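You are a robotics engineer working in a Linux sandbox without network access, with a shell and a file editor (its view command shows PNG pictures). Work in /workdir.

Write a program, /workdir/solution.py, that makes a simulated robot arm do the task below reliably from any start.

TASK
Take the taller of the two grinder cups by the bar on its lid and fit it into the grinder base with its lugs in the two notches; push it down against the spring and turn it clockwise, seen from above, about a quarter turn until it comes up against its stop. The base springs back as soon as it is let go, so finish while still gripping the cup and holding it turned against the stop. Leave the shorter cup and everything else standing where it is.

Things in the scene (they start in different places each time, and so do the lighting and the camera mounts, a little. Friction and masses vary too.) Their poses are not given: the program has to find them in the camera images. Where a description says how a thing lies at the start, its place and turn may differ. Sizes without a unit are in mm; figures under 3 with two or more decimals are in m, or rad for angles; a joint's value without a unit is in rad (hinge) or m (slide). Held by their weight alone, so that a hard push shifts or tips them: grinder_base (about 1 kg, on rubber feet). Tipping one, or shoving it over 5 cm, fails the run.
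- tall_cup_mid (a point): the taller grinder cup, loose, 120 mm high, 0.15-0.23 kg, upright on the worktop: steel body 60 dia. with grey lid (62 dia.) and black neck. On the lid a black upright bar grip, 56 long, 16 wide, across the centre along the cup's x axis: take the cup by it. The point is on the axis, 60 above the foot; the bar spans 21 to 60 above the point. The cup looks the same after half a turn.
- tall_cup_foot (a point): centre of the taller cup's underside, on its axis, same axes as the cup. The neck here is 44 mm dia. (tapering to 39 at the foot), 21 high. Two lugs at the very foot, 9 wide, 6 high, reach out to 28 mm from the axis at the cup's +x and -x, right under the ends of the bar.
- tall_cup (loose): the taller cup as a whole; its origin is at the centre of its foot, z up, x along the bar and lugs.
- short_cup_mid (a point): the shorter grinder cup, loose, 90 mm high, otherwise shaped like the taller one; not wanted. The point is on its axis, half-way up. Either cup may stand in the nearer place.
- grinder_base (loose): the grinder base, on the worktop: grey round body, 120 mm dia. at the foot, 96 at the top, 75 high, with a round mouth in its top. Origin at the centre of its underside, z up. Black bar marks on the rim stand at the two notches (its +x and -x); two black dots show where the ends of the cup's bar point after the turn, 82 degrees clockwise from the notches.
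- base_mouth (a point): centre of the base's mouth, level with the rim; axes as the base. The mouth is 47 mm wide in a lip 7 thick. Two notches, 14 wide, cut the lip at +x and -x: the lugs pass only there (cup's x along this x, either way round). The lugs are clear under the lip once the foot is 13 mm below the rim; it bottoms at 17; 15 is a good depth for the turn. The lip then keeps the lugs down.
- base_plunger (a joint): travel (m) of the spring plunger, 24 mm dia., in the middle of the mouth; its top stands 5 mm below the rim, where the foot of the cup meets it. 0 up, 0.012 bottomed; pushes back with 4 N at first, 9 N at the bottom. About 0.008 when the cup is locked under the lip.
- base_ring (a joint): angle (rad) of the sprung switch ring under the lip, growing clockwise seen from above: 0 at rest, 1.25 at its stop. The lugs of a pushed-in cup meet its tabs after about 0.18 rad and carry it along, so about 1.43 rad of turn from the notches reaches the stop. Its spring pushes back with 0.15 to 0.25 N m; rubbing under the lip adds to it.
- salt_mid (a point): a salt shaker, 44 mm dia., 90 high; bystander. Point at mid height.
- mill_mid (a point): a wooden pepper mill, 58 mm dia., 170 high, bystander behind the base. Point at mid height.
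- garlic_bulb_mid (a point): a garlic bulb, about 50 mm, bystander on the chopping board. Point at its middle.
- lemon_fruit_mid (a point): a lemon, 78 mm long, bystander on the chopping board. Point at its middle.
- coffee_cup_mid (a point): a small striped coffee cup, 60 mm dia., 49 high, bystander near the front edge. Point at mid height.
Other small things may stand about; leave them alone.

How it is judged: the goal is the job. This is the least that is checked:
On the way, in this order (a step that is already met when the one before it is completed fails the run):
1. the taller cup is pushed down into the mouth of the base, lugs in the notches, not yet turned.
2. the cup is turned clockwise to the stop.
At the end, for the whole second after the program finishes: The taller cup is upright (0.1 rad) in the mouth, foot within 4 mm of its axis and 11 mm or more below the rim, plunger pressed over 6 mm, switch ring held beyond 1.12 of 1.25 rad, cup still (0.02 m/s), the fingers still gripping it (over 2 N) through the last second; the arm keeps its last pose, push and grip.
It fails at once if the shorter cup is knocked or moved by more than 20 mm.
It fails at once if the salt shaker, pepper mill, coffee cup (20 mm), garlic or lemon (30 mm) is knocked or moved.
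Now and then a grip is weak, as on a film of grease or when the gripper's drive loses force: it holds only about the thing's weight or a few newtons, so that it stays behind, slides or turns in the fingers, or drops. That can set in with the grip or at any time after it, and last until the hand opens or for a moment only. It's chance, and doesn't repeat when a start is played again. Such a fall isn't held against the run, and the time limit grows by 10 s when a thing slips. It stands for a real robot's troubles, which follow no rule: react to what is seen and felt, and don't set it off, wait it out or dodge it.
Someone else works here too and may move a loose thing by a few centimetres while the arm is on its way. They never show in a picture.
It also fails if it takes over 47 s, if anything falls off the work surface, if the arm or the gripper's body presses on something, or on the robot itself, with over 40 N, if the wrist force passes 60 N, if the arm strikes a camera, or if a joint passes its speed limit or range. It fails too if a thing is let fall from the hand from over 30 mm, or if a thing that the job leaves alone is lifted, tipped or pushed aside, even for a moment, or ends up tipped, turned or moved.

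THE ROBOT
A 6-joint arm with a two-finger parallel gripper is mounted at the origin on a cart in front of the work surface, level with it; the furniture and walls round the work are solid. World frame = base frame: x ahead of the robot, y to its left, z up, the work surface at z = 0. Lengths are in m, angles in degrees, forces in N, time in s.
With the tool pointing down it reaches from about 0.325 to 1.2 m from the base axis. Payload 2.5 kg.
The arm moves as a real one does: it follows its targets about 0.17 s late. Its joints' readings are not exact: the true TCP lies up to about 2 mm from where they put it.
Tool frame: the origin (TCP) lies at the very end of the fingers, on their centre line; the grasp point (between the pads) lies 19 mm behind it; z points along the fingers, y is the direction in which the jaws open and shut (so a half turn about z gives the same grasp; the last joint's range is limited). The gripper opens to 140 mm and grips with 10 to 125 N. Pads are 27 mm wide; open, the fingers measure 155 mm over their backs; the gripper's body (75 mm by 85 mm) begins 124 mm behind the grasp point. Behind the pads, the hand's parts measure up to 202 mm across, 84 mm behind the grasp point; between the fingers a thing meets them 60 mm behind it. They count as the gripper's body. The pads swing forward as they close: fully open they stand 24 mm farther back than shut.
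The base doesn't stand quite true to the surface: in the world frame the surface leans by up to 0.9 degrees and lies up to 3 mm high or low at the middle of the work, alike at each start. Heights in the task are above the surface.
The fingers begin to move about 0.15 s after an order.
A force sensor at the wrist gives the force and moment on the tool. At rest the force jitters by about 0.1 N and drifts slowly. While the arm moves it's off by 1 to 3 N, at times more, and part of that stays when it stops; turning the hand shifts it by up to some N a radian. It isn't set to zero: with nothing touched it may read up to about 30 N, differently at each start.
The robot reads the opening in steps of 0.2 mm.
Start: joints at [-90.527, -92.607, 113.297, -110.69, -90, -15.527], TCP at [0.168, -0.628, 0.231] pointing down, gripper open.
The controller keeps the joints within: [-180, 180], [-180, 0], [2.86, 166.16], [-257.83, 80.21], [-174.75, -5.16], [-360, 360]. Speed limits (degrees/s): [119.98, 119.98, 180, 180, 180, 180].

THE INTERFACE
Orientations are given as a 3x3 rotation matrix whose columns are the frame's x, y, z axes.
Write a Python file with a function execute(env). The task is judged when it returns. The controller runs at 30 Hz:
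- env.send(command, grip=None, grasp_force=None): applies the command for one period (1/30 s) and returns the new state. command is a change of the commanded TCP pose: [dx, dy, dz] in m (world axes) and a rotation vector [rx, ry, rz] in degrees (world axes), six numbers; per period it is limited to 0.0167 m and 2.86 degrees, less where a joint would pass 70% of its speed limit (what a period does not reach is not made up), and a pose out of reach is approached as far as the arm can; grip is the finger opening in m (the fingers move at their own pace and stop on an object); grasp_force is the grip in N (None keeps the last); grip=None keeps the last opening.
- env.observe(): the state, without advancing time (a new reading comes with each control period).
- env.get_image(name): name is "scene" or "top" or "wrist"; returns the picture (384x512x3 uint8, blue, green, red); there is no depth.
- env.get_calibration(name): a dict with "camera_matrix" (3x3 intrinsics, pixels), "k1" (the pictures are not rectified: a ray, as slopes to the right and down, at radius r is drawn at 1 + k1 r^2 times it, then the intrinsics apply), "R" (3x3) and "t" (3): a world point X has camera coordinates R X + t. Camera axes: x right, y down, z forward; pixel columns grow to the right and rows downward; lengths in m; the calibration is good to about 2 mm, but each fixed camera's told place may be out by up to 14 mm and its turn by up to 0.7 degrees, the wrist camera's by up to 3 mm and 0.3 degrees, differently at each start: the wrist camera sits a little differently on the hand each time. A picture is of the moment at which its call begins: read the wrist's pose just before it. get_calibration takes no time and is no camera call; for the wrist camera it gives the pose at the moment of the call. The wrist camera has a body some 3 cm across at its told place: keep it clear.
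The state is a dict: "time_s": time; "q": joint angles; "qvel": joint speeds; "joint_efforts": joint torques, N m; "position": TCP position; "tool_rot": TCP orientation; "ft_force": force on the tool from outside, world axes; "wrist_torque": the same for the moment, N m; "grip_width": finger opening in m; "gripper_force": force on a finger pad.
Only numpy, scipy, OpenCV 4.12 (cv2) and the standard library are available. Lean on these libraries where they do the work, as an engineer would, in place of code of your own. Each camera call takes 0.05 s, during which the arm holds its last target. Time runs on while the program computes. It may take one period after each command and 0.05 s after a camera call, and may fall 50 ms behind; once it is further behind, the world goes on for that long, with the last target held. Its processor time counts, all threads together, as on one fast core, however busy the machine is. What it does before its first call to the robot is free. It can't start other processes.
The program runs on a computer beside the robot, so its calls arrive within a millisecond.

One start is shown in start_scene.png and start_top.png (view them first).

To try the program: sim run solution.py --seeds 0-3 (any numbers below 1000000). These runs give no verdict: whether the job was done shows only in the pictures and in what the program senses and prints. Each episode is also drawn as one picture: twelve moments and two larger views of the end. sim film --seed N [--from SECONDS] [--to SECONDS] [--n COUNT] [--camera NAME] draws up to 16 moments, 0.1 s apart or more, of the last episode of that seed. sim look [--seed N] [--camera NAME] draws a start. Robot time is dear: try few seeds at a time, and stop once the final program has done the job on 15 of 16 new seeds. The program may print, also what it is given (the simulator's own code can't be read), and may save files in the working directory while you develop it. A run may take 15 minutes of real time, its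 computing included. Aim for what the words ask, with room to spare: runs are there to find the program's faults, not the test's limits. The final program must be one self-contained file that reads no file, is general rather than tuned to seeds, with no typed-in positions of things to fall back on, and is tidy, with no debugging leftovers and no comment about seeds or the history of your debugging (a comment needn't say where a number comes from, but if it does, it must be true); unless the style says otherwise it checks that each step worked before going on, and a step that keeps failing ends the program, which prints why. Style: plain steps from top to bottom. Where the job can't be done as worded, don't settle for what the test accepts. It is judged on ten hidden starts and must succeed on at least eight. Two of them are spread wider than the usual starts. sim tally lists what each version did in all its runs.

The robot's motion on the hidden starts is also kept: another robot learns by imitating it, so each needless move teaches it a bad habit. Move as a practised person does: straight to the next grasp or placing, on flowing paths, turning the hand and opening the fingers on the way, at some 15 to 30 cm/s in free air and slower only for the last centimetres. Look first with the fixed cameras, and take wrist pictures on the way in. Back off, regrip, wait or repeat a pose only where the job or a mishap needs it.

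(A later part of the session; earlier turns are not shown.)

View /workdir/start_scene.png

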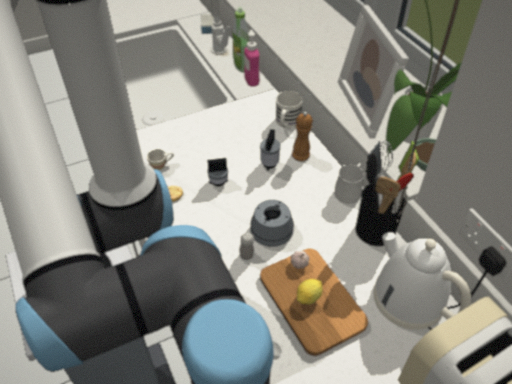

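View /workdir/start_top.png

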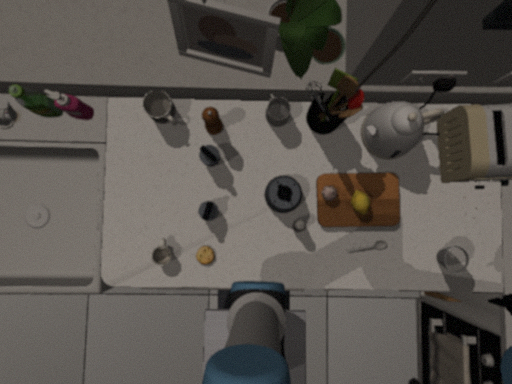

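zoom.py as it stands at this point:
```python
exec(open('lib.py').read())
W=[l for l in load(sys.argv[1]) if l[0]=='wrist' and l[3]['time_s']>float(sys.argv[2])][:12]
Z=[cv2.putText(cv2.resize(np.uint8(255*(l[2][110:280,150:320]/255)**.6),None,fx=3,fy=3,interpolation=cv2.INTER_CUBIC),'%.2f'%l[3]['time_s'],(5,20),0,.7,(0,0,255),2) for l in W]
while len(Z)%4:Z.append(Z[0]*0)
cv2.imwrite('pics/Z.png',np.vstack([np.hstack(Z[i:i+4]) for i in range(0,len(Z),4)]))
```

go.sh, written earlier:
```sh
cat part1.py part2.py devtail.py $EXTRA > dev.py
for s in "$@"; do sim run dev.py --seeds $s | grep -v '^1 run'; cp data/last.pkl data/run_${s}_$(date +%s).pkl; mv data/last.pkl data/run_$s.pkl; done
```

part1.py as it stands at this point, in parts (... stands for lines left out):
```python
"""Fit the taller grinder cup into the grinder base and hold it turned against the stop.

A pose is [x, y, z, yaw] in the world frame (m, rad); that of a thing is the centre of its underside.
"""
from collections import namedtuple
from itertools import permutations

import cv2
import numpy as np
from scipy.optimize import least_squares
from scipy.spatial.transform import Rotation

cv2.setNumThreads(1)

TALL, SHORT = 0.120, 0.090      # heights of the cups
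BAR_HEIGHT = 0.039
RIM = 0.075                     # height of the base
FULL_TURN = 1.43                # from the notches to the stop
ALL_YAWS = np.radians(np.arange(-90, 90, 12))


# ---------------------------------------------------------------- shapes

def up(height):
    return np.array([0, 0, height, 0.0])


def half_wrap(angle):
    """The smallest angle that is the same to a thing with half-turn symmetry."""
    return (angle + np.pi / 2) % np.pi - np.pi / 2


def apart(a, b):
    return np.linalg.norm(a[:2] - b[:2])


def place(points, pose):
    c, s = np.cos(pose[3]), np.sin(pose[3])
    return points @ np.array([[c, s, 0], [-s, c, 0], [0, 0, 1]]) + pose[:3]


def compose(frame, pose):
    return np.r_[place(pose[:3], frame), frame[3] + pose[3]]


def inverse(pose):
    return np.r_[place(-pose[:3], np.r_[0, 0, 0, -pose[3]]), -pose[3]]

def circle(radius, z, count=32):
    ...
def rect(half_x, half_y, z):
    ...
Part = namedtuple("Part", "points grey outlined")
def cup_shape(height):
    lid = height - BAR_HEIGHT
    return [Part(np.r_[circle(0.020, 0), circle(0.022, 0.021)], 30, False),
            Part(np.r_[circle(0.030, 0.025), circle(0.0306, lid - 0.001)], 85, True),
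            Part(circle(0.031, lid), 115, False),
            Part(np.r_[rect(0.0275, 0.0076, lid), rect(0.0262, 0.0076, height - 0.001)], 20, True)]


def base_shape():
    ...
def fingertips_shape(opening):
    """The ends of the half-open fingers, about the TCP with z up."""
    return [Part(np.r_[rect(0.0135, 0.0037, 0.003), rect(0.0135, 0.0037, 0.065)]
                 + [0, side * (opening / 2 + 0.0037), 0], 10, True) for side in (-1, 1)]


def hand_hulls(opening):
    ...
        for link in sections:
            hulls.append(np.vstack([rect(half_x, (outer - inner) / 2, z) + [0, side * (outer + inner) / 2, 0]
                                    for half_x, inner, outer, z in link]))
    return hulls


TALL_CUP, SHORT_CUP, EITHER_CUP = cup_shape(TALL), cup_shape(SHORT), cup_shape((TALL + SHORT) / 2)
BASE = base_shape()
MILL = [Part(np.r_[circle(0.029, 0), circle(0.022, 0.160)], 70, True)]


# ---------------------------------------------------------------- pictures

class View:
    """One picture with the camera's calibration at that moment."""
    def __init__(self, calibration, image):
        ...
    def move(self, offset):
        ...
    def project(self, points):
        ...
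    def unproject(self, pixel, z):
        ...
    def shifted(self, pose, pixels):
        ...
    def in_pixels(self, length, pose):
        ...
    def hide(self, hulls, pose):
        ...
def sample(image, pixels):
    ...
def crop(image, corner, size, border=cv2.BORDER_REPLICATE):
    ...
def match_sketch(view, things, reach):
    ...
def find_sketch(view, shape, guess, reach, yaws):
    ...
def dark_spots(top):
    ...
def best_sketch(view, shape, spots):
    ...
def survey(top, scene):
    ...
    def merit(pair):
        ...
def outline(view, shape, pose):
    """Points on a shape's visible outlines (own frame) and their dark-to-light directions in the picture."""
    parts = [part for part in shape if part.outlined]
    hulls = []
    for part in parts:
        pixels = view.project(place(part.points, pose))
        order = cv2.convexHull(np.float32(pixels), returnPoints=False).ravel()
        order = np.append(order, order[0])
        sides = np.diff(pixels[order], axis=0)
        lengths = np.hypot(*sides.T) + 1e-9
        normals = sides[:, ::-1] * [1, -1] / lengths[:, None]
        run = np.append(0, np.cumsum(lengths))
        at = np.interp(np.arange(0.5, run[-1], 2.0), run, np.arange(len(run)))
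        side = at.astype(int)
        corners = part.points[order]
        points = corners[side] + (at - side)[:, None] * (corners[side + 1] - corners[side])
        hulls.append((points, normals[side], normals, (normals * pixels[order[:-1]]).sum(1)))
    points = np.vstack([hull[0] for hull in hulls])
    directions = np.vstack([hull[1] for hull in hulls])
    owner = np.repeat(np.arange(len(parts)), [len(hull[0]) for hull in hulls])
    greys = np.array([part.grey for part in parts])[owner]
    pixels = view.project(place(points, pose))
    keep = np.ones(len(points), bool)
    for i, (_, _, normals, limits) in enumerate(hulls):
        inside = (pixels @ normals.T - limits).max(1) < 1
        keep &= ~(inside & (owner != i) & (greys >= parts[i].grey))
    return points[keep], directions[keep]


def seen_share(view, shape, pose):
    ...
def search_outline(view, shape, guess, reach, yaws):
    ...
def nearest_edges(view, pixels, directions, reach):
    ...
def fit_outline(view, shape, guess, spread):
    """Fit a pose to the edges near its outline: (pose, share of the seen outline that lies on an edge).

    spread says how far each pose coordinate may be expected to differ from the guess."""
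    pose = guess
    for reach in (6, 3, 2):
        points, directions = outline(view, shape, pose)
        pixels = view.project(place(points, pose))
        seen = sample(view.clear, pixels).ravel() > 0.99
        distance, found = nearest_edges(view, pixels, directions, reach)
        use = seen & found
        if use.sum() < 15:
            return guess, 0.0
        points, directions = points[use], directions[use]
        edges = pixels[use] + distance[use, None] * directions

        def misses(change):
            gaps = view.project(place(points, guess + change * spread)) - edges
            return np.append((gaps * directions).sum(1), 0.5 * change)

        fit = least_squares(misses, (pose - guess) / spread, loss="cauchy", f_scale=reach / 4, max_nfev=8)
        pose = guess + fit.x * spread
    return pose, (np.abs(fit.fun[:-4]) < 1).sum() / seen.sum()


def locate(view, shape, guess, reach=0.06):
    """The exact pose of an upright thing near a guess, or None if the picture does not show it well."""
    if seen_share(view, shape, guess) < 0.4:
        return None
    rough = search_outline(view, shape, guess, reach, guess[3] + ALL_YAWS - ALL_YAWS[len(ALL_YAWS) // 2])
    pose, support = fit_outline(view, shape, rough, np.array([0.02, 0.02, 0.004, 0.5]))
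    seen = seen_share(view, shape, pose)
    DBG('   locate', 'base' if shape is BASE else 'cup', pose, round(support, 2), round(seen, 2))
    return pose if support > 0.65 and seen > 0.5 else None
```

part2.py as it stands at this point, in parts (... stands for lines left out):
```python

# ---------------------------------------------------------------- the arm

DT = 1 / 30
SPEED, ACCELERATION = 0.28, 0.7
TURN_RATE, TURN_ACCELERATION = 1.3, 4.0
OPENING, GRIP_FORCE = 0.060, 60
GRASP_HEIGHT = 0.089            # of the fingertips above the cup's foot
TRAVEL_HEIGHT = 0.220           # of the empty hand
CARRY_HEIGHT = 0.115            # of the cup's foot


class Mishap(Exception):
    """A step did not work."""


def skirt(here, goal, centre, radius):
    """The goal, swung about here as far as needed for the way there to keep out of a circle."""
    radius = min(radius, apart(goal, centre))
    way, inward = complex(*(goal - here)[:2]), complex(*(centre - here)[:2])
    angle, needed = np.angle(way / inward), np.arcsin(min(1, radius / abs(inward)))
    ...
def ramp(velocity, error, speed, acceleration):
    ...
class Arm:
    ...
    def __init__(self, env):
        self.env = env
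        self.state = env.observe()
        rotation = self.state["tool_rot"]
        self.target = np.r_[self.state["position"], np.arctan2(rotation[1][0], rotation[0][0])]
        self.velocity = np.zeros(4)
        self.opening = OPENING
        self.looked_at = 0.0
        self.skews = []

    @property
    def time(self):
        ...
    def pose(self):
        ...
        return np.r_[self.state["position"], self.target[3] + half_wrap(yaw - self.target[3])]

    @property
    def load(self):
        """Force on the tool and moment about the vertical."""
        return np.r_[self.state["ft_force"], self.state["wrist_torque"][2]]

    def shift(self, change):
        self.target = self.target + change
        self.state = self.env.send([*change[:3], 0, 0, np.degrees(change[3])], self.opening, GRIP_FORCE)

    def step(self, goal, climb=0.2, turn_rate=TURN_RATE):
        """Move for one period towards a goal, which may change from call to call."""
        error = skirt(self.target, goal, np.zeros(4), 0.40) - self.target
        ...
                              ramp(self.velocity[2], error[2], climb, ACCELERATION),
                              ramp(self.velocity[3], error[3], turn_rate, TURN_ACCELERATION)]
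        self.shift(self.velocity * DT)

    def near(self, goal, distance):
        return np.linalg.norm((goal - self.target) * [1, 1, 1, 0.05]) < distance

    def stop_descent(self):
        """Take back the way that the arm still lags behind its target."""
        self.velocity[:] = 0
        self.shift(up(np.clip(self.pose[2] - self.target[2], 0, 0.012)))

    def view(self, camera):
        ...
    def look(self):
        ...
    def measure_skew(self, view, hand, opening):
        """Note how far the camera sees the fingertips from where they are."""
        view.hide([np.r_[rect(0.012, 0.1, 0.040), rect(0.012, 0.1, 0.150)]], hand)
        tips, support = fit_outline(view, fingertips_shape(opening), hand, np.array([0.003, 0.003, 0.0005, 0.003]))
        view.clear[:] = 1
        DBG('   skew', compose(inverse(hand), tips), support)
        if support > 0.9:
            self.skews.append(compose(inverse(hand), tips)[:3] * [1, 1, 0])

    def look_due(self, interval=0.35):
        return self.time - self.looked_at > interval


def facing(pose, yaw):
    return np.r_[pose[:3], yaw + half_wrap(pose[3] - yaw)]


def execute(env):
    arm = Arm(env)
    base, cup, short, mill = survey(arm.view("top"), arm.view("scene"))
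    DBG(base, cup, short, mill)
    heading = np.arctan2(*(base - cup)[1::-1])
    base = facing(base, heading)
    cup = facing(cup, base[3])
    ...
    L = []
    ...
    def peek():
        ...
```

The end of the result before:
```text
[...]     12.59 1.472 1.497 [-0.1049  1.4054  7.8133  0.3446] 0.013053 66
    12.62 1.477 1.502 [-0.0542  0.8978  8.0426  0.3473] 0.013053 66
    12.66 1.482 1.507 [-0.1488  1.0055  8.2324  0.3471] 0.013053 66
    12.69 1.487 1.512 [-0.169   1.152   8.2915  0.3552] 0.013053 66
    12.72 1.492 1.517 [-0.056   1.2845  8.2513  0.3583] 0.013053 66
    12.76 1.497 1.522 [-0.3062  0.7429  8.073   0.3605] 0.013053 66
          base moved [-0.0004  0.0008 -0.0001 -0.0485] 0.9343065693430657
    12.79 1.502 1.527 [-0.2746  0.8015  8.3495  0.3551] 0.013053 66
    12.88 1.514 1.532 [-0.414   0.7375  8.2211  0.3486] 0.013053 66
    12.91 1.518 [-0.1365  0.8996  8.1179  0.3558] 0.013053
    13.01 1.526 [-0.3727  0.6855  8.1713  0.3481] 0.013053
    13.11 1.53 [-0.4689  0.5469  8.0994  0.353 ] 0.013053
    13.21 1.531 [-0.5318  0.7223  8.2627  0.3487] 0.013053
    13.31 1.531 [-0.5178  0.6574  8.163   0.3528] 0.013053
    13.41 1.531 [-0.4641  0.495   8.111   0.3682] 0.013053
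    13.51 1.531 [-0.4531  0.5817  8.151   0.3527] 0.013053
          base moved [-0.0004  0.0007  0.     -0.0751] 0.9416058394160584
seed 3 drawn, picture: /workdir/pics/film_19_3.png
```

```bash
cd /workdir; cat > t4.py <<'E'
exec(open('lib.py').read())
for i,(n,c,im,s) in enumerate(load(sys.argv[1])):
    if not float(sys.argv[2])<s['time_s']<float(sys.argv[3]): continue
    if n=='send' and i%int(sys.argv[4])==0: print('%.2f'%s['time_s'],tcp(s),s['ft_force'].round(1),s['wrist_torque'].round(2),s['grip_width'],round(s['gripper_force'],1))
    if n=='wrist' and s['grip_width']<.02:
        v=View(c,im);h=tcp(s);v.hide(hand_hulls(.014),h);p,q=fit_outline(v,TALL_CUP,h-up(.089),np.array([.005,.005,.01,.002]));print('    held',compose(inverse(h),p),q)
E
python3 t4.py 3 5 10 3; python3 zoom.py 3 4.5
```

View /workdir/pics/Z.png

```text
5.03 [ 0.6823  0.2018  0.112  -2.1169] [ 4.5 -0.4 -0.4] [ 0.02 -0.04  0.03] 0.059998 0.0
5.14 [ 0.6818  0.2022  0.0985 -2.1171] [ 3.6 -0.4 -0.5] [ 0.01 -0.01  0.02] 0.059998 0.0
5.24 [ 0.6817  0.2023  0.0918 -2.1166] [ 3.9 -1.1  0.2] [ 0.01 -0.04  0.02] 0.059998 0.0
5.34 [ 0.6816  0.2023  0.088  -2.1163] [ 3.6 -0.4 -0.2] [ 0.02 -0.04  0.02] 0.057708 0.0
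5.44 [ 0.6816  0.2024  0.0865 -2.1161] [ 3.7 -0.5  0.2] [ 0.   -0.03  0.03] 0.033434 0.0
5.54 [ 0.6821  0.2024  0.0864 -2.1159] [ 5.  -0.2  0.1] [ 0.05 -0.39  0.03] 0.01374 59.9
5.64 [ 0.6821  0.2024  0.0864 -2.1159] [ 4.6 -0.6  0.7] [-0.03 -0.33  0.02] 0.01374 60.1
5.74 [ 0.6813  0.2024  0.0884 -2.1159] [ 3.4  0.  -2.2] [ 0.   -0.02  0.02] 0.01374 59.9
5.84 [ 0.6813  0.2024  0.0962 -2.1159] [ 3.  -0.7 -2.7] [-0.   -0.02  0.02] 0.01374 59.9
5.94 [ 0.6814  0.2024  0.1103 -2.116 ] [ 4.   0.5 -2. ] [ 0.   -0.03  0.03] 0.01374 59.9
6.04 [ 0.6817  0.2024  0.1283 -2.1159] [ 3.2 -1.4 -0.9] [ 0.01 -0.04  0.02] 0.01374 59.9
    held [-0.0004  0.0003 -0.0883 -0.0013] 0.8791208791208791
6.16 [ 0.6821  0.2024  0.1492 -2.1162] [ 3.7 -1.1 -0.7] [ 0.04 -0.12  0.02] 0.01374 59.9
6.26 [ 0.6809  0.2011  0.1638 -2.1249] [ 3.5  2.  -1.6] [ 0.13 -0.08  0.03] 0.01374 59.9
6.36 [ 0.6778  0.196   0.1796 -2.16  ] [ 4.5  2.  -1.4] [ 0.16 -0.15  0.03] 0.01374 60.0
    held [-0.0006  0.0003 -0.089  -0.0009] 0.9010989010989011
6.47 [ 0.6703  0.184   0.1941 -2.2409] [ 3.1 -2.   0.2] [-0.18  0.08  0.01] 0.01374 60.0
6.58 [ 0.663   0.1726  0.2004 -2.3155] [ 4.   1.2 -0.3] [ 0.24 -0.16  0.03] 0.01374 60.0
6.67 [ 0.6519  0.155   0.2032 -2.4201] [ 4.2  1.9 -1.3] [ 0.12 -0.1   0.02] 0.01374 59.9
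6.78 [ 0.6382  0.1333  0.2043 -2.5413] [ 5.2  1.2 -1.2] [ 0.03 -0.05  0.01] 0.01374 59.9
    held [-0.0007  0.0004 -0.0906 -0.0008] 0.8131868131868132
6.89 [ 0.6226  0.1091  0.2046 -2.6745] [ 3.5 -1.2 -3. ] [-0.05  0.03  0.01] 0.01374 59.9
6.99 [ 0.6113  0.0913  0.2047 -2.7708] [ 5.6  0.3 -2.7] [ 0.11 -0.1   0.01] 0.01374 59.9
7.09 [ 0.5978  0.07    0.2048 -2.8691] [ 5.3  0.2 -1.1] [ 0.05 -0.07 -0.  ] 0.01374 59.9
    held [-0.0006  0.0004 -0.0892 -0.0007] 0.9010989010989011
7.31 [ 0.5689  0.025   0.2046 -3.0041] [ 3.7 -0.9 -1.5] [ 0.09 -0.1  -0.  ] 0.01374 59.9
7.41 [ 0.5562  0.0062  0.2037 -3.0241] [ 3.9 -0.3 -2.2] [ 0.08 -0.09  0.01] 0.01374 59.9
7.51 [ 0.5419 -0.0145  0.2029 -3.0324] [ 4.7 -0.9 -1.9] [-0.05  0.01  0.  ] 0.01374 59.9
    held [-0.0009  0.0003 -0.089  -0.0007] 0.6923076923076923
7.62 [ 0.5277 -0.0347  0.2025 -3.0361] [ 3.5 -1.  -1.8] [-0.12  0.04  0.  ] 0.01374 59.9
7.72 [ 0.5188 -0.0468  0.203  -3.0379] [ 3.4 -1.7 -1.4] [-0.05  0.    0.01] 0.01374 59.9
7.83 [ 0.5111 -0.0574  0.2038 -3.039 ] [ 2.7 -2.3 -0.6] [-0.11  0.04 -0.  ] 0.01374 59.9
    held [-0.001   0.0002 -0.0885 -0.0007] 0.4044943820224719
8.04 [ 0.5032 -0.0679  0.1968 -3.0407] [ 3.1 -1.  -0.9] [-0.04  0.01  0.01] 0.015114 25.3
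8.14 [ 0.5026 -0.069   0.191  -3.0438] [ 2.9 -1.2 -2.5] [-0.08  0.12  0.  ] 0.012824 61.2
8.24 [ 0.5023 -0.0694  0.1837 -3.046 ] [ 3.2 -0.7 -1.5] [-0.01 -0.04 -0.  ] 0.012824 65.4
8.34 [ 0.5021 -0.0695  0.1773 -3.0472] [ 3.4 -1.2 -1.7] [-0.   -0.03  0.01] 0.012824 65.4
8.44 [ 0.502  -0.0695  0.1737 -3.0476] [ 3.6 -0.8 -1.5] [-0.02 -0.04  0.01] 0.012824 65.4
8.54 [ 0.502  -0.0695  0.1715 -3.0478] [ 3.6 -0.8 -1.6] [-0.01 -0.05  0.01] 0.012824 65.4
8.64 [ 0.5021 -0.0696  0.1698 -3.0479] [ 3.3 -0.5 -1.4] [-0.   -0.04  0.01] 0.012824 65.4
8.74 [ 0.5021 -0.0695  0.1683 -3.0478] [ 3.8 -0.2 -1.4] [ 0.14 -0.2  -0.  ] 0.012824 65.5
8.84 [ 0.5023 -0.0696  0.167  -3.0479] [2.8 0.3 2.8] [ 0.36  0.16 -0.  ] 0.012824 65.9
8.94 [ 0.5023 -0.0696  0.1655 -3.0478] [3.1 0.1 3.4] [0.37 0.2  0.  ] 0.012824 66.0
9.04 [ 0.5024 -0.0697  0.1641 -3.0479] [2.9 0.7 4.1] [0.41 0.28 0.01] 0.012824 66.1
9.14 [ 0.5024 -0.0697  0.1627 -3.0478] [2.8 0.1 4.6] [ 0.43  0.32 -0.01] 0.012824 66.1
9.24 [ 0.5024 -0.0697  0.1612 -3.0478] [2.3 0.4 5.3] [ 0.44  0.41 -0.  ] 0.013053 66.2
9.34 [ 0.5024 -0.0697  0.1597 -3.0479] [1.9 0.3 5.9] [ 0.44  0.49 -0.01] 0.013053 66.2
9.44 [ 0.5024 -0.0697  0.1582 -3.0479] [1.8 0.3 6.4] [0.46 0.58 0.01] 0.013053 66.3
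9.54 [ 0.5025 -0.0698  0.1568 -3.0479] [1.9 0.3 7.1] [0.46 0.64 0.  ] 0.013053 66.4
9.64 [ 0.5026 -0.0698  0.1554 -3.0479] [-0.   1.4 19.6] [0.77 1.38 0.01] 0.013053 67.6
    held [-0.0027  0.0009 -0.1061  0.0001] 0.28735632183908044
9.86 [ 0.5026 -0.0698  0.1559 -3.0527] [ 2.3 -0.2  6.9] [0.26 0.4  0.01] 0.013053 66.4
9.96 [ 0.5026 -0.0698  0.1568 -3.0772] [ 3.1 -0.5  6.4] [0.23 0.12 0.02] 0.013053 66.3
```

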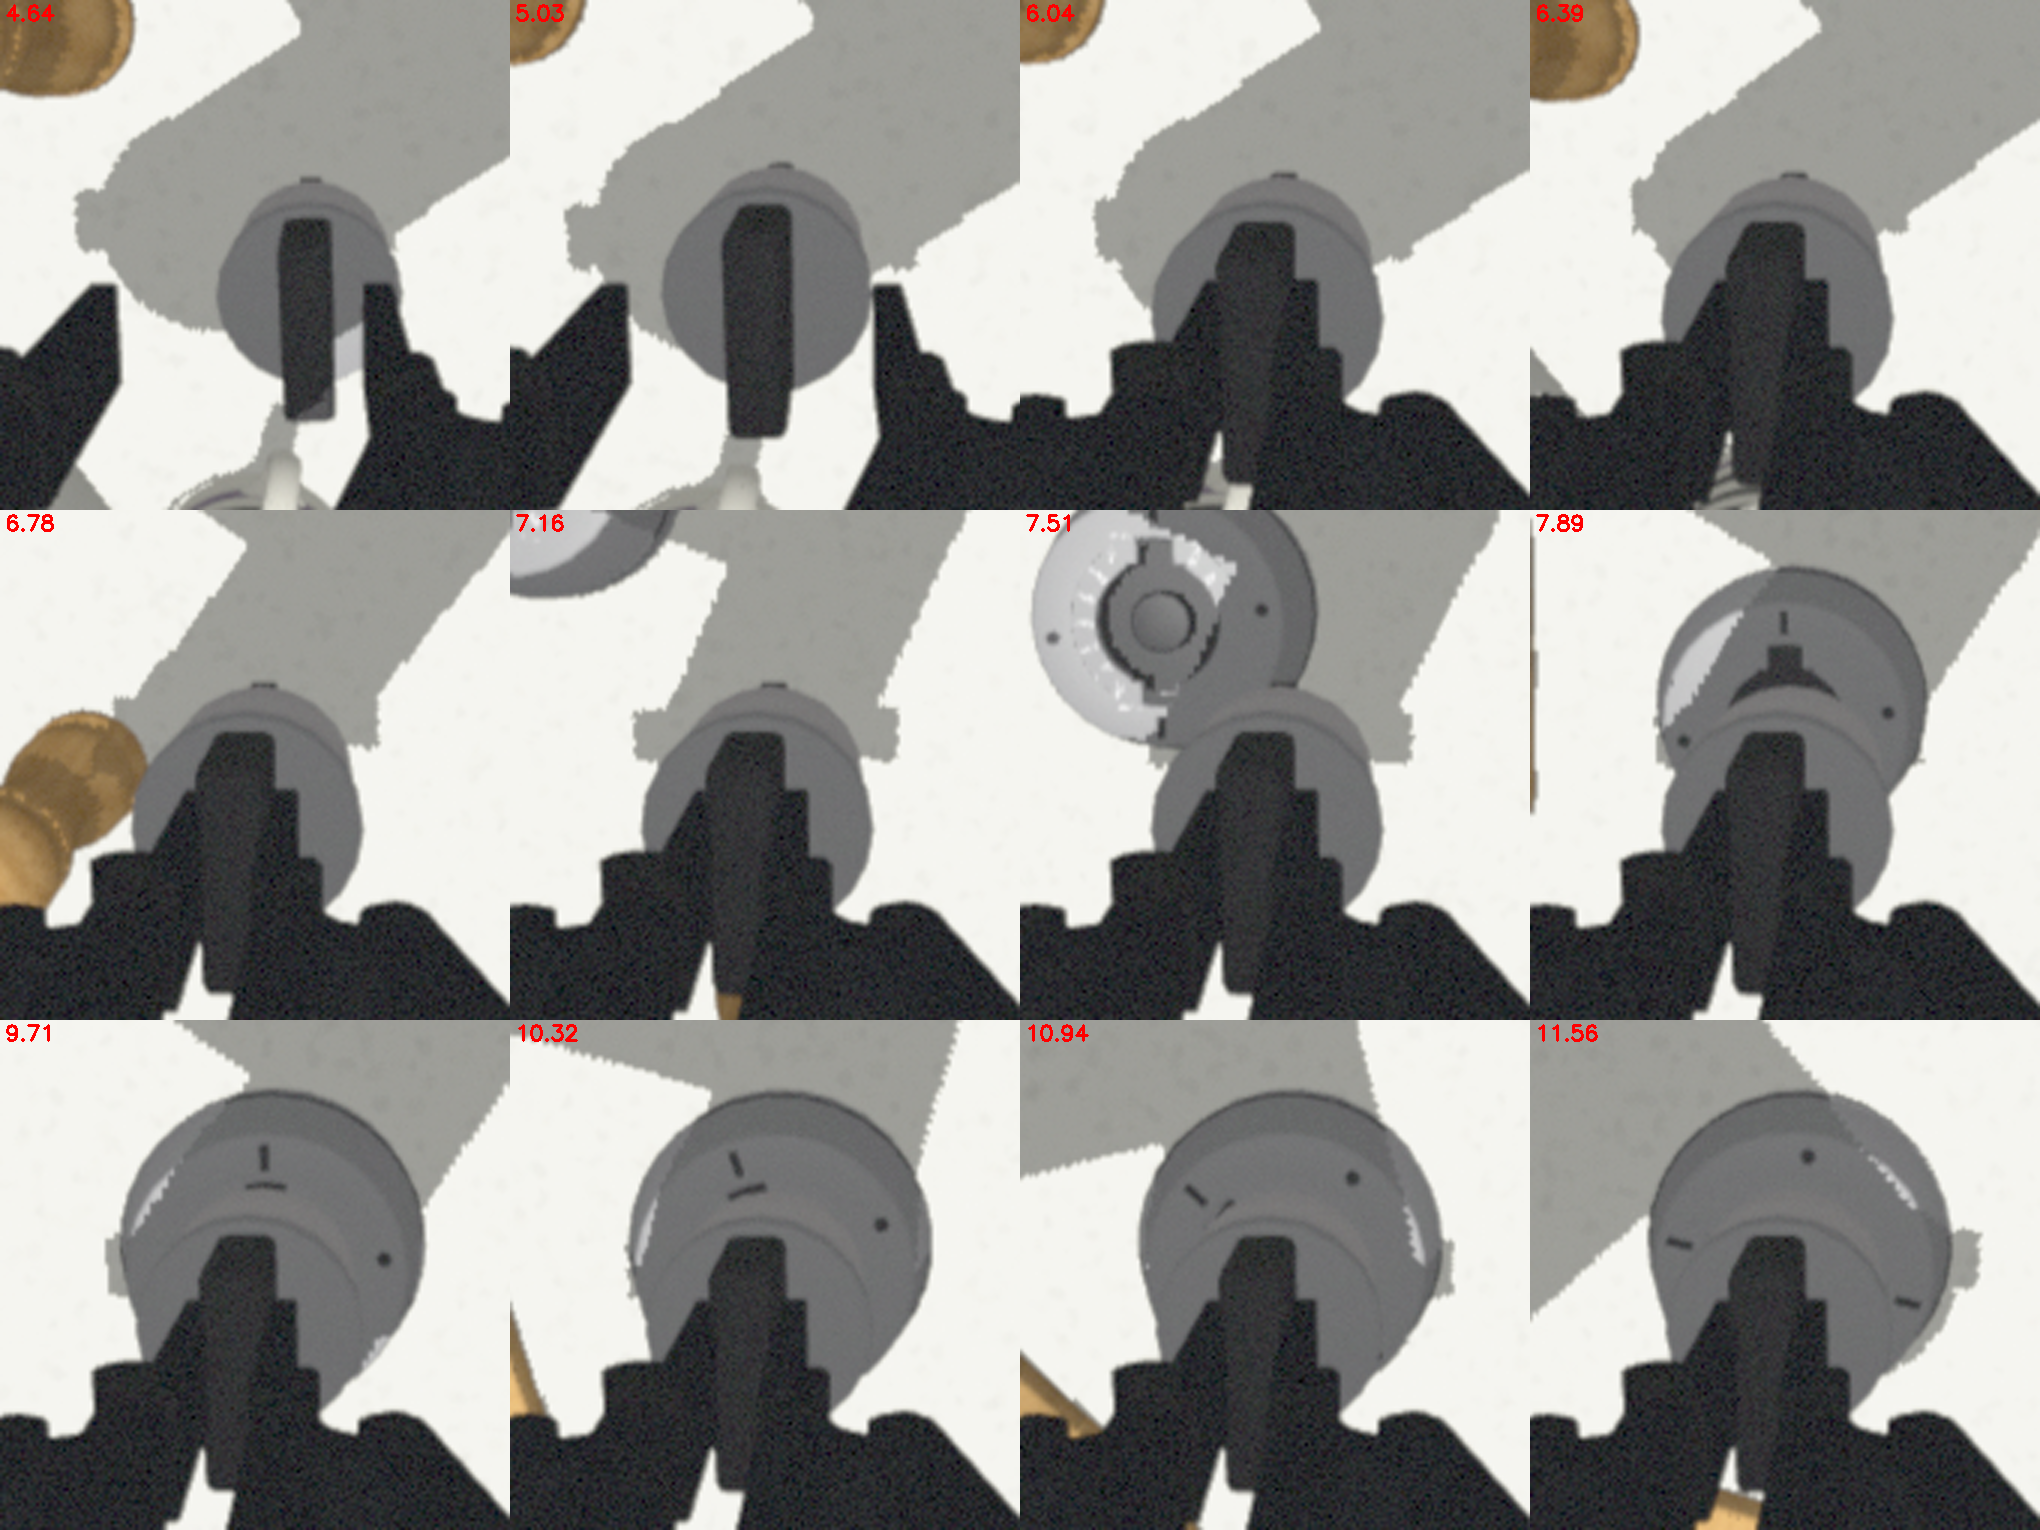

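```bash
cd /workdir; python3 t4.py 3 7.8 8.2 1; python3 - <<'E'
s=open('part1.py').read()
def rep(a,b):
    global s
    assert a in s,a
    s=s.replace(a,b)
rep('''def place(points, pose):
    c, s = np.cos(pose[3]), np.sin(pose[3])
    return points @ np.array([[c, s, 0], [-s, c, 0], [0, 0, 1]]) + pose[:3]
''','''def place(points, pose):
    """A frame's points in the world. A fifth pose coordinate tilts the frame about its own y axis."""
    rotation = cv2.Rodrigues(np.array([0.0, 0.0, pose[3]]))[0]
    if len(pose) > 4:
        rotation = rotation @ cv2.Rodrigues(np.array([0.0, pose[4], 0.0]))[0]
    return points @ rotation.T + pose[:3]
''')
rep("from scipy.spatial.transform import Rotation\n","")
rep("import namedtuple","import deque, namedtuple")
rep("from itertools import permutations\n","from itertools import permutations\nfrom types import SimpleNamespace\n")
rep('''30, False),
''','''30, False),
            Part(np.r_[rect(0.028, 0.0045, 0), rect(0.028, 0.0045, 0.006)], 30, True),
''')
rep("(owner != i) & (greys >= parts[i].grey))","(owner != i) & ((owner < i) | (greys == parts[i].grey)))")
rep("fit.fun[:-4]","fit.fun[:len(points)]")
rep("    pose = guess\n","    pose, spread = guess, np.array(spread)\n")
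rep("rect(0.0135, 0.0037, 0.003)","rect(0.0135, 0.0037, 0.0045)")
rep("BASE = base_shape()\n","BAR = TALL_CUP[-1:]\nHANGING_CUP = [part._replace(points=part.points - [0, 0, PIVOT]) for part in TALL_CUP]\nBASE = base_shape()\nBASE_MARKS = BASE[-4:]\n")
rep("RIM = 0.075 ","PIVOT = 0.104                   # height on the taller cup about which it can swing in the fingers\nRIM = 0.075 ")
s=s[:s.index('def locate(')]+'''def locate(view, shape, guess, reach=0.06):
    """An upright thing near a guess: (pose, share of it in sight), or (None, 0) if it is not found."""
    if seen_share(view, shape, guess) < 0.3:
        return None, 0
    rough = search_outline(view, shape, guess, reach, guess[3] + ALL_YAWS)
    pose, support = fit_outline(view, shape, rough, [0.02, 0.02, 0.004, 0.5])
    seen = seen_share(view, shape, pose)
    DBG('   locate', 'base' if shape is BASE else 'cup', pose, round(support, 2), round(seen, 2))
    return (facing(pose, guess[3]), seen) if support > 0.65 and seen > 0.3 else (None, 0)
'''
rep("np.arange(-90, 90, 12)","np.arange(-84, 85, 12)")
rep('''def apart(''','''def facing(pose, yaw):
    """The pose, or its half turn, whichever is nearer to a yaw."""
    return np.r_[pose[:3], yaw + half_wrap(pose[3] - yaw)]


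def apart(''')
open('part1.py','w').write(s)

s=open('part2.py').read()
s=s[:s.index('def facing')]
rep("0.060, 60","0.070, 60")
rep("GRASP_HEIGHT = 0.089 ","GRASP_HEIGHT = 0.088 ")
rep("# of the cup's foot\n","""# of the cup's foot
PLUNGER_TOP = RIM - 0.005
PUSH = 13.0                     # N: bottoms the plunger and keeps the base from turning with the cup
TRIES = 6
""")
rep("        self.skews = []\n","        self.skews = []\n        self.recent_loads = deque([self.load], maxlen=20)\n        self.firm_at = 0.0\n")
rep('''self.opening, GRIP_FORCE)
''','''self.opening, GRIP_FORCE)
        self.recent_loads.append(self.load)
        if self.firm:
            self.firm_at = self.time
''')
rep('''    def shift(''','''    @property
    def usual_load(self):
        return np.median(self.recent_loads, axis=0)

    @property
    def bumped(self):
        return (self.load - self.usual_load)[2] > 5

    @property
    def empty(self):
        return self.state["grip_width"] < 0.007

    @property
    def firm(self):
        return self.state["gripper_force"] > 0.6 * GRIP_FORCE and 0.007 < self.state["grip_width"] < 0.019

    @property
    def slack(self):
        """The grip has been weak for more than a moment."""
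        return not self.firm and self.time - self.firm_at > 0.25

    def shift(''')
rep('''    def stop_descent(''','''    def move(self, goal, distance=0.002):
        while not self.near(goal, distance):
            self.step(goal)

    def hold(self, periods=1):
        self.velocity[:] = 0
        for _ in range(periods):
            self.shift(np.zeros(4))

    def release(self):
        self.opening = OPENING
        deadline = self.time + 1.5
        while self.state["grip_width"] < OPENING - 0.002 and self.time < deadline:
            self.hold()

    def stop_descent(''')
rep("np.array([0.003, 0.003, 0.0005, 0.003])","[0.003, 0.003, 0.0005, 0.003]")
s+='''# ---------------------------------------------------------------- keeping track of things

def watch_held_cup(arm, job):
    """See whether the cup has slid or swung in the fingers. Returns the picture with the cup masked out."""
    view, hand = arm.look()
    pivot = place(np.array([0, 0, PIVOT]), np.r_[job.held, job.tilt])
    hanging = np.r_[compose(hand, np.r_[pivot, 0]), job.tilt]
    fitted, support = fit_outline(view, HANGING_CUP, hanging, [0.0004, 0.0004, 0.01, 0.002, 0.05])
    DBG('   held', round(arm.time, 2), place(place(np.array([0, 0, -PIVOT]), fitted), inverse(hand)), round(fitted[4], 3), round(support, 2))
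    if support > 0.75:
        hanging, job.tilt = fitted, fitted[4]
        job.held = np.r_[place(place(np.array([0, 0, -PIVOT]), fitted), inverse(hand)), 0]
    view.hide([part.points * [1.08, 1.08, 1] for part in HANGING_CUP], hanging)
    return view


def badly_held(arm, job):
    return arm.slack or job.held[2] < -GRASP_HEIGHT - 0.012 or abs(job.tilt) > 0.04


def check_not_dropped(arm, job):
    """If the fingers have closed on nothing, find where the cup stands now and report the mishap."""
    if not arm.empty:
        return
    below = compose(arm.pose, job.held) * [1, 1, 0, 1]
    job.held, job.seated, arm.opening = None, False, OPENING
    for back in (0.03, 0.12):
        arm.move(compose(below, np.array([-back, 0, TRAVEL_HEIGHT + 0.02, 0])))
        view, _ = arm.look()
        cup, _ = locate(view, TALL_CUP, compose(below, np.array([-back / 2, 0, 0, 0])), 0.1)
        if cup is None or abs(cup[2]) > 0.018:
            cup, _ = locate(view, BAR, job.base + up(PLUNGER_TOP), 0.03)
        if cup is not None:
            job.cup = facing(cup, job.base[3])
            raise Mishap("the cup slipped out of the fingers")
    raise Failure("the cup fell and is not standing anywhere near")


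def turn_seen(arm, job):
    """How far the cup is turned from the notches, by the marks on the base, which may have turned too."""
    view, hand = arm.look()
    view.hide([part.points * [1.05, 1.05, 1] for part in TALL_CUP], compose(hand, job.held))
    for dragged in np.arange(0, FULL_TURN, 0.1):
        base, _ = fit_outline(view, BASE, job.base - [0, 0, 0, dragged], [0.01, 0.01, 0.002, 0.3])
        base, support = fit_outline(view, BASE_MARKS, base, [0.0005, 0.0005, 0.0005, 0.3])
        DBG('   marks', base - job.base, round(support, 2), round(base[3] - hand[3], 3))
        if support > 0.6:
            job.base = base
            break
    return job.base[3] - hand[3]


# ---------------------------------------------------------------- the steps

def find_things(arm):
    """Find the base, the cups and the mill with the fixed cameras."""
    for _ in range(3):
        found = survey(arm.view("top"), arm.view("scene"))
        if found:
            break
    else:
        raise Failure("the fixed cameras do not show the base and two cups")
    base, cup, other_cup, mill = found

    # Of the two ways round, take the one in which the wrist camera leads on the way to the base.
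    way = base - cup
    heading = np.arctan2(way[0], -way[1]) - np.pi / 2
    base = facing(base, np.clip(heading, -2.4, 0.8))
    DBG(base, cup, other_cup, mill)

    # held is the cup's foot in the hand's frame; seated says that the foot is in the mouth;
    # tare is the wrist's load with the cup hanging free.
    return SimpleNamespace(base=base, cup=facing(cup, base[3]), other_cup=other_cup, mill=mill,
                           held=None, tilt=0.0, seated=False, tare=None)


def reach_for_cup(arm, job):
    """Bring the open fingers down astride the bar, correcting by wrist pictures on the way."""
    on_base = job.cup[2] > RIM / 2
    level = job.cup[2]
    in_sight, doubts = False, 0
    while not (in_sight and arm.near(job.cup + up(GRASP_HEIGHT), 0.002)):
        distance = apart(arm.target, job.cup)
        astride = in_sight and arm.pose[2] < job.cup[2] + TALL - 0.01
        if distance < 0.1 and not astride and arm.look_due(0.22):
            view, _ = arm.look()
            cup, seen = locate(view, BAR, job.cup, 0.02) if on_base else locate(view, TALL_CUP, job.cup)
            if cup is not None and abs(cup[2] - level) < 0.018:
                job.cup, in_sight = np.r_[cup[:2], level if on_base else cup[2], cup[3]], seen > 0.55
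            else:
                in_sight = False
            doubts += not in_sight and distance < 0.01
        if doubts > 3:
            arm.move(np.r_[arm.target[:2], level + TRAVEL_HEIGHT, arm.target[3]], 0.02)
            if not on_base:
                job.cup, job.other_cup = facing(job.other_cup, job.base[3]), job.cup
            raise Mishap("the taller cup is not under the hand")
        if distance < 0.03 and arm.pose[2] < job.cup[2] + TALL + 0.005 and arm.bumped:
            arm.stop_descent()
            arm.move(arm.target + up(0.04))
            raise Mishap("a finger touched something on the way down")

        turn = abs(job.cup[3] - arm.target[3])
        if in_sight and apart(arm.target, job.cup) < 0.012 and turn < 0.25:
            height = GRASP_HEIGHT
        else:
            height = TALL + 0.03 if distance < 0.06 else TRAVEL_HEIGHT
        turn_rate = np.clip(turn * SPEED / max(distance - 0.15, 0.01), 0.1, TURN_RATE)
        arm.step(job.cup + up(height), 0.15, turn_rate)


def grip_cup(arm, job):
    arm.opening = 0.0
    deadline = arm.time + 0.9
    while not arm.firm:
        if arm.empty or arm.time > deadline:
            arm.release()
            raise Mishap("the fingers got no firm grip on the bar")
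        arm.step(job.cup + up(GRASP_HEIGHT))
    job.held, job.tilt = up(-GRASP_HEIGHT), 0.0


def lift_cup(arm, job):
    """Lift the cup clear of its neighbours; put it back if it does not come along properly."""
    top = np.r_[job.cup[:2], job.base[2] + CARRY_HEIGHT + GRASP_HEIGHT, job.cup[3]]
    checked = False
    while arm.target[2] < top[2] - 0.04:
        arm.step(top)
        check_not_dropped(arm, job)
        if arm.slack or not checked and arm.pose[2] > job.cup[2] + GRASP_HEIGHT + 0.014:
            watch_held_cup(arm, job)
            checked = True
        if badly_held(arm, job):
            put_back(arm, job)
            raise Mishap("the cup slipped as it was lifted")


def put_back(arm, job):
    goal = job.cup - up(job.held[2])
    while not (abs(arm.pose[2] - goal[2]) < 0.002 and arm.near(goal, 0.002) or arm.bumped):
        check_not_dropped(arm, job)
        arm.step(goal, 0.12 if arm.target[2] > goal[2] + 0.015 else 0.025)
    arm.stop_descent()
    arm.release()
    job.held = None


def carry_to_base(arm, job):
    """Carry the cup round the mill to just above the mouth, with its lugs over the notches."""
    best_sight, doubts = 0, 0
    while True:
        check_not_dropped(arm, job)
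        foot = compose(arm.target, job.held)
        distance = apart(foot, job.base)
        if arm.look_due(0.3 if distance < 0.16 else 0.6):
            base, seen = locate(watch_held_cup(arm, job), BASE, job.base)
            if base is None:
                best_sight = 0
                doubts += distance < 0.01
            elif seen > min(0.75, best_sight) or apart(base, job.base) > 0.002:
                job.base, best_sight = base, seen
        if doubts > 2:
            back_off(arm, job)
            raise Mishap("the base is not under the cup")

        aligned = best_sight > 0 and apart(foot, job.base) < 0.015 and abs(foot[3] - job.base[3]) < 0.15
        goal = compose(job.base + up(RIM + 0.004 if aligned else CARRY_HEIGHT), inverse(job.held))
        if aligned and arm.bumped:
            arm.stop_descent()
            return
        if aligned and arm.near(goal, 0.003):
            return
        arm.step(goal if job.mill is None else skirt(arm.target, goal, job.mill, 0.1), 0.08 if aligned else 0.2)


def give_way(load):
    """The sideways shift for one period that eases a sideways force."""
    force = np.linalg.norm(load[:2]) + 1e-9
    return np.r_[load[:2] / force * np.clip(0.0004 * (force - 2), 0, 0.004) * DT, 0, 0]


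def seat_cup(arm, job):
    """Lower the foot into the mouth until the plunger is felt to give."""
    job.tare = arm.usual_load
    goal = compose(job.base + up(RIM - 0.03), inverse(job.held))
    free_at = arm.pose[2]
    while free_at - arm.pose[2] < 0.004:
        check_not_dropped(arm, job)
        push = (arm.load - job.tare)[2]
        if push < 2.5:
            free_at = arm.pose[2]
        if push > PUSH or arm.near(goal, 0.001):
            arm.stop_descent()
            back_off(arm, job)
            raise Mishap("the cup did not go into the mouth")
        arm.step(goal, 0.02)
    DBG('   touch depth', round(job.base[2] + RIM - free_at - job.held[2], 4), arm.load - job.tare)
    job.held[2] = job.base[2] + PLUNGER_TOP - free_at
    job.seated = True


def back_off(arm, job):
    """Raise the cup and draw it back, so that the camera sees both it and the mouth."""
    job.held[2] = min(job.held[2], max(job.base[2] + RIM - arm.pose[2], job.held[2] - 0.01))
    raised = np.r_[arm.target[:2], job.base[2] + CARRY_HEIGHT - job.held[2], arm.target[3]]
    arm.move(raised, 0.01)
    arm.move(np.r_[raised[:2] + (job.cup - raised)[:2] * min(1, 0.08 / (apart(job.cup, raised) + 1e-9)), raised[2:]])


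def press_home(arm, job):
    """Push the cup down against the spring until it bottoms."""
    while (load := arm.load - job.tare)[2] < PUSH - 1:
        if badly_held(arm, job) or arm.pose[2] < job.base[2] + RIM + GRASP_HEIGHT - 0.034:
            arm.stop_descent()
            let_go_in_mouth(arm, job)
            raise Mishap("the cup has slipped in the fingers")
        arm.shift(give_way(load) - up(DT * (0.018 if load[2] < 6.5 else 0.01)))
    DBG('   bottom depth', round(job.base[2] + RIM - arm.pose[2] - job.held[2], 4), load)
    arm.stop_descent()


def twist(arm, job, yaw, rate):
    """Turn the cup for one period towards a yaw, keeping up the push."""
    load = arm.load - job.tare
    sink = 0.00012 * (PUSH - load[2]) + 0.0012 * np.clip(9.5 - load[2], 0, 9)
    arm.velocity[3] = ramp(arm.velocity[3], yaw - arm.target[3], rate, TURN_ACCELERATION)
    arm.shift(give_way(load) + np.array([0, 0, -sink, arm.velocity[3]]) * DT)
    return (arm.load - job.tare)[3]


def turn_to_stop(arm, job):
    """Turn clockwise until the moment steps up at the stop, and confirm it by the marks on the base."""
    for _ in range(3):
        stop = job.base[3] - FULL_TURN
        moments = deque(maxlen=12)
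        while arm.pose[3] > stop - 0.07 and not arm.slack:
            moments.append(twist(arm, job, stop - 0.12, 1.0 if arm.target[3] > stop + 0.15 else 0.15))
            if moments[-1] > (np.median(moments) + 0.06 if arm.pose[3] < stop + 0.04 else 1.2):
                break
        DBG('   stop at', round(job.base[3] - arm.pose[3], 3), np.array(moments).round(2))

        # Take back half of the lag: the rest keeps the cup against the stop.
        arm.shift(np.array([0, 0, 0, min((arm.pose[3] - arm.target[3]) / 2, 0.045)]))
        arm.hold(4)
        turned = turn_seen(arm, job)
        load = arm.load - job.tare
        DBG('   end load', load, arm.state['grip_width'], arm.state['gripper_force'])
        if arm.firm and turned > FULL_TURN - 0.03 and load[3] > 0.12:
            return
        if arm.slack or turned < FULL_TURN / 2:
            break
    let_go_in_mouth(arm, job)
    raise Mishap("the cup could not be held against the stop")


def let_go_in_mouth(arm, job):
    """Turn back to the notches, let the plunger up and open the fingers, ready for a fresh grip."""
    arm.move(np.r_[arm.target[:3], job.base[3]], 0.0005)
    arm.hold(4)
    highest = arm.target + up(0.016)
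    while (arm.load - job.tare)[2] > 2 and not arm.near(highest, 0.001):
        arm.step(highest, 0.02)
    arm.release()
    job.cup, job.held = job.base + up(PLUNGER_TOP), None


def execute(env):
    arm = Arm(env)
    try:
        job = find_things(arm)
        for _ in range(TRIES):
            try:
                if job.held is None:
                    reach_for_cup(arm, job)
                    grip_cup(arm, job)
                    if not job.seated:
                        lift_cup(arm, job)
                if not job.seated:
                    carry_to_base(arm, job)
                    seat_cup(arm, job)
                press_home(arm, job)
                turn_to_stop(arm, job)
                print("Done: the cup is held turned against the stop.")
                return
            except Mishap as mishap:
                print(f"At {arm.time:.1f} s {mishap}.")
        raise Failure(f"{TRIES} tries went wrong")
    except Failure as failure:
        print(f"Giving up: {failure}.")
'''
rep('''    """A step did not work."""
''','''    """A step did not work, and has left the arm ready for another try."""


class Failure(Exception):
    """The job cannot be finished."""
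''')
open('part2.py','w').write(s)
E
cat >> devtail.py <<'E'
_send=_Env.send
def _s(s,c,g=None,f=None):
    st=_send(s,c,g,f);w=g==0 and st['grip_width']<.03 and st['gripper_force']<40
    if w!=getattr(s,'w',False): print('      [weak]' if w else '      [firm/open]',round(st['time_s'],2),st['grip_width'],round(st['gripper_force'],1))
    s.w=w;return st
_Env.send=_s
E
sh go.sh 2 4 6
```

```text
7.83 [ 0.5111 -0.0574  0.2038 -3.039 ] [ 2.7 -2.3 -0.6] [-0.11  0.04 -0.  ] 0.01374 59.9
7.86 [ 0.509  -0.0603  0.2036 -3.0393] [ 2.5 -2.3 -0.5] [-0.13  0.05  0.01] 0.01374 59.9
7.89 [ 0.5073 -0.0627  0.203  -3.0395] [ 2.7 -1.9  0.4] [-0.14  0.07 -0.  ] 0.01374 59.9
    held [-0.001   0.0002 -0.0885 -0.0007] 0.4044943820224719
7.97 [ 0.5044 -0.0664  0.1997 -3.0398] [ 2.7 -1.1 -1.7] [-0.08  0.05 -0.  ] 0.01374 59.8
8.01 [ 0.5036 -0.0673  0.1982 -3.04  ] [ 3.1 -1.1 -1.2] [-0.06  0.04 -0.  ] 0.01374 59.8
8.04 [ 0.5032 -0.0679  0.1968 -3.0407] [ 3.1 -1.  -0.9] [-0.04  0.01  0.01] 0.015114 25.3
8.07 [ 0.5029 -0.0684  0.1951 -3.0416] [ 3.7 -1.1 -0.4] [-0.04 -0.02  0.  ] 0.015343 14.1
8.11 [ 0.5027 -0.0688  0.1932 -3.0428] [ 3.6 -1.1  0. ] [-0.03 -0.03  0.01] 0.015572 12.4
8.14 [ 0.5026 -0.069   0.191  -3.0438] [ 2.9 -1.2 -2.5] [-0.08  0.12  0.  ] 0.012824 61.2
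8.18 [ 0.5024 -0.0692  0.1886 -3.0448] [ 3.5 -1.3 -1.4] [-0.02 -0.02  0.01] 0.012824 65.4
seed 2: ran (14.33 s, 0.15 s of it while the program computed)
  peaks (forces smoothed over 0.04 s; joint_speed as a share of its limit): {'wrist_N': 15.64, 'joint_speed': 0.39}; upsets: ['tall_cup was moved 19 mm at 4.7 s']
  printed:
    [ 0.6454 -0.0267  0.     -2.0944] [ 0.6285  0.3351  0.     -1.0472] [ 0.4542  0.1879  0.     -0.8378] [0.6933 0.1307 0.     0.    ]
       skew [-0.0024 -0.     -0.0008 -0.0005] 0.925
       skew [-0.0025 -0.0001 -0.0006  0.0018] 0.975
       locate cup [ 0.6183  0.3297 -0.0045 -1.0191] 0.9 0.69
       skew [-0.0026 -0.0001 -0.0009  0.0012] 1.0
       locate cup [ 0.6186  0.3291 -0.0031 -1.0013] 0.95 1.0
       locate cup [ 0.6186  0.3288 -0.0028 -1.0008] 0.94 1.0
       locate cup [ 0.6349  0.3197 -0.0039 -1.0008] 0.96 1.0
       locate cup [ 0.6353  0.3194 -0.0037 -1.0023] 0.96 1.0
       locate cup [ 0.6352  0.3195 -0.0049 -1.0046] 0.92 1.0
          [weak] 5.9 0.026793 0.0
          [firm/open] 5.97 0.01374 60.2
       held 6.3 [-0.0001 -0.0006 -0.0872] 0.001 0.93
       held 6.92 [-0.0004 -0.0005 -0.087 ] 0.004 0.92
       held 7.53 [-0.0004 -0.0006 -0.0871] 0.004 0.95
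       locate base [ 0.6351 -0.0303 -0.0072 -3.6432] 0.91 0.8
       held 7.85 [-0.0002 -0.0005 -0.086 ] 0.004 0.92
       locate base [ 0.6358 -0.0294 -0.0057 -3.635 ] 0.94 1.0
       held 8.17 [ 0.0001 -0.0005 -0.0874] -0.002 0.68
       locate base [ 0.6355 -0.0286 -0.0032 -3.637 ] 0.91 0.73
       held 8.48 [ 0.0005 -0.0002 -0.0902] -0.012 0.56
       locate base [ 0.6354 -0.0281 -0.0021 -3.6486] 0.91 0.48
       held 8.8 [ 0.0002 -0.0005 -0.0882] -0.003 0.59
       locate base [ 0.6355 -0.0276 -0.0024 -3.6471] 0.92 0.52
       held 9.12 [ 0.0046 -0.0004 -0.0879] -0.055 0.57
       locate base [ 0.6356 -0.0274 -0.0025 -3.6487] 0.95 0.5
       held 9.43 [ 0.0013 -0.0004 -0.0879] -0.017 0.61
       locate base [ 0.6357 -0.0272 -0.0026 -3.6424] 0.95 0.49
       touch depth 0.0004 [-1.4875  0.4383  5.2882 -0.0036]
       bottom depth 0.0178 [-3.0072  1.0784 13.7914 -0.0161]
       stop at 1.432 [0.26 0.25 0.26 0.25 0.27 0.25 0.26 0.25 0.25 0.26 0.27 0.39]
       marks [ 0.0004 -0.001  -0.0071  0.0088] 1.0 1.454
       end load [ 0.7439  2.225  12.0921  0.4355] 0.01374 61.18069410324097
    Done: the cup is held turned against the stop.
seed 2 drawn, picture: /workdir/pics/film_20_2.png
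seed 4: ran (12.78 s, 0.17 s of it while the program computed)
  peaks (forces smoothed over 0.04 s; joint_speed as a share of its limit): {'wrist_N': 18.55, 'joint_speed': 0.33}
  printed:
    [ 0.6291  0.046   0.     -0.4189] [0.6563 0.227  0.     0.8378] [ 0.4408  0.1836  0.     -0.2094] [0.7413 0.1098 0.     0.    ]
       skew [ 0.0004  0.0005 -0.0022  0.0096] 0.98
       locate cup [ 0.667   0.2283 -0.004   0.8234] 0.95 1.0
       skew [ 0.0004  0.0005 -0.0023  0.0092] 1.0
       locate cup [ 0.6678  0.2284 -0.0007  0.8189] 0.84 1.0
       skew [ 0.0002  0.0006 -0.0023  0.0082] 1.0
       locate cup [ 0.6681  0.2289 -0.0032  0.8177] 0.99 1.0
       locate cup [ 0.6678  0.2286 -0.0067  0.8169] 0.99 1.0
       locate cup [ 0.6677  0.2284 -0.0076  0.8195] 0.99 1.0
       locate cup [ 0.6677  0.2283 -0.0079  0.8194] 0.97 1.0
          [weak] 5.47 0.026793 0.0
          [firm/open] 5.53 0.013969 59.7
       held 5.87 [-0.0003 -0.0003 -0.0859] 0.011 0.96
       held 6.42 [-0.0005 -0.0003 -0.0864] 0.013 0.92
       held 6.73 [-0.0006 -0.0002 -0.0863] 0.014 0.93
       locate base [ 0.6432  0.0403 -0.0116 -0.4988] 0.99 0.63
       held 7.05 [-0.0008 -0.0002 -0.087 ] 0.015 0.81
       locate base [ 0.6434  0.0418 -0.009  -0.4954] 0.97 0.77
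       held 7.37 [ 0.0003 -0.0006 -0.0847] 0.007 0.61
       locate base [ 0.6432  0.042  -0.0058 -0.4844] 0.93 0.57
       held 7.68 [ 0.0001 -0.0002 -0.0866] 0.006 0.66
       locate base [ 0.6432  0.0418 -0.0048 -0.4846] 0.93 0.49
       touch depth -0.0009 [-2.0264  0.2608  4.4068  0.0073]
       bottom depth 0.0178 [-3.5736  0.8476 16.7502  0.0007]
       stop at 1.453 [0.39 0.38 0.39 0.39 0.39 0.39 0.39 0.38 0.39 0.38 0.39 0.49]
       marks [ 0.0004 -0.0007  0.0039 -0.0098] 0.7 1.456
       end load [-3.0708  0.6045 11.9887  0.6221] 0.013969 61.071263551712036
    Done: the cup is held turned against the stop.
seed 4 drawn, picture: /workdir/pics/film_21_4.png
seed 6: ran (12.68 s, 0.18 s of it while the program computed)
  peaks (forces smoothed over 0.04 s; joint_speed as a share of its limit): {'wrist_N': 17.23, 'joint_speed': 0.49}
  printed:
    [ 0.6408  0.0409  0.     -0.2094] [0.5609 0.1715 0.     1.4661] [0.6193 0.2487 0.     0.4189] [ 0.4495 -0.3921  0.      0.    ]
       skew [-0.0006 -0.0002  0.0018  0.0006] 0.9090909090909091
       locate cup [ 0.5652  0.174   0.0018 -1.5894] 0.91 1.0
       skew [-0.001  -0.0002  0.0007  0.0016] 1.0
       locate cup [ 0.5655  0.1745  0.0008 -1.576 ] 0.93 1.0
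       skew [-0.001  -0.0003  0.0005  0.0014] 0.9772727272727273
       locate cup [ 0.5657  0.1741  0.0014 -1.5758] 0.93 1.0
       locate cup [ 0.5659  0.1741  0.0014 -1.5702] 0.95 1.0
       locate cup [ 0.5657  0.174   0.0008 -1.5697] 0.97 1.0
       locate cup [ 0.5656  0.1739  0.0002 -1.5683] 0.96 1.0
          [weak] 5.12 0.026793 0.0
          [firm/open] 5.18 0.013511 60.3
       held 5.52 [ 0.0005 -0.0005 -0.0877] -0.006 0.91
       held 5.83 [ 0.0004 -0.0005 -0.0877] -0.005 0.91
       locate base [ 0.6436  0.0461 -0.0025 -0.1463] 0.95 1.0
       held 6.15 [ 0.0003 -0.0004 -0.0877] -0.004 0.93
       locate base [ 0.6435  0.0464 -0.0015 -0.1458] 0.98 1.0
       held 6.47 [ 0.0003 -0.0005 -0.0875] -0.002 0.91
       locate base [ 0.6439  0.0463 -0.0009 -0.148 ] 0.96 0.98
       held 6.78 [ 0.0013 -0.0005 -0.0871] -0.013 0.77
       locate base [ 0.6438  0.0462 -0.0003 -0.146 ] 0.98 0.64
       held 7.1 [ 0.0039 -0.0008 -0.0856] -0.039 0.55
       locate base [ 0.6438  0.0464 -0.0007 -0.1425] 0.95 0.51
       held 7.42 [ 0.0011 -0.0008 -0.086 ] -0.009 0.72
       locate base [ 0.6437  0.0466 -0.0009 -0.1409] 0.95 0.49
       touch depth 0.0012 [-1.2986  0.0146  5.2185  0.0051]
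       bottom depth 0.0176 [-2.3272  0.1013 15.7027  0.0027]
       stop at 1.448 [0.45 0.45 0.46 0.47 0.47 0.46 0.47 0.47 0.47 0.48 0.48 0.56]
       marks [-0.0003  0.001  -0.0069 -0.0085] 1.0 1.452
       end load [ 1.5616 -0.4534 12.3882  0.6376] 0.013511 61.173255443573
    Done: the cup is held turned against the stop.
seed 6 drawn, picture: /workdir/pics/film_22_6.png
```

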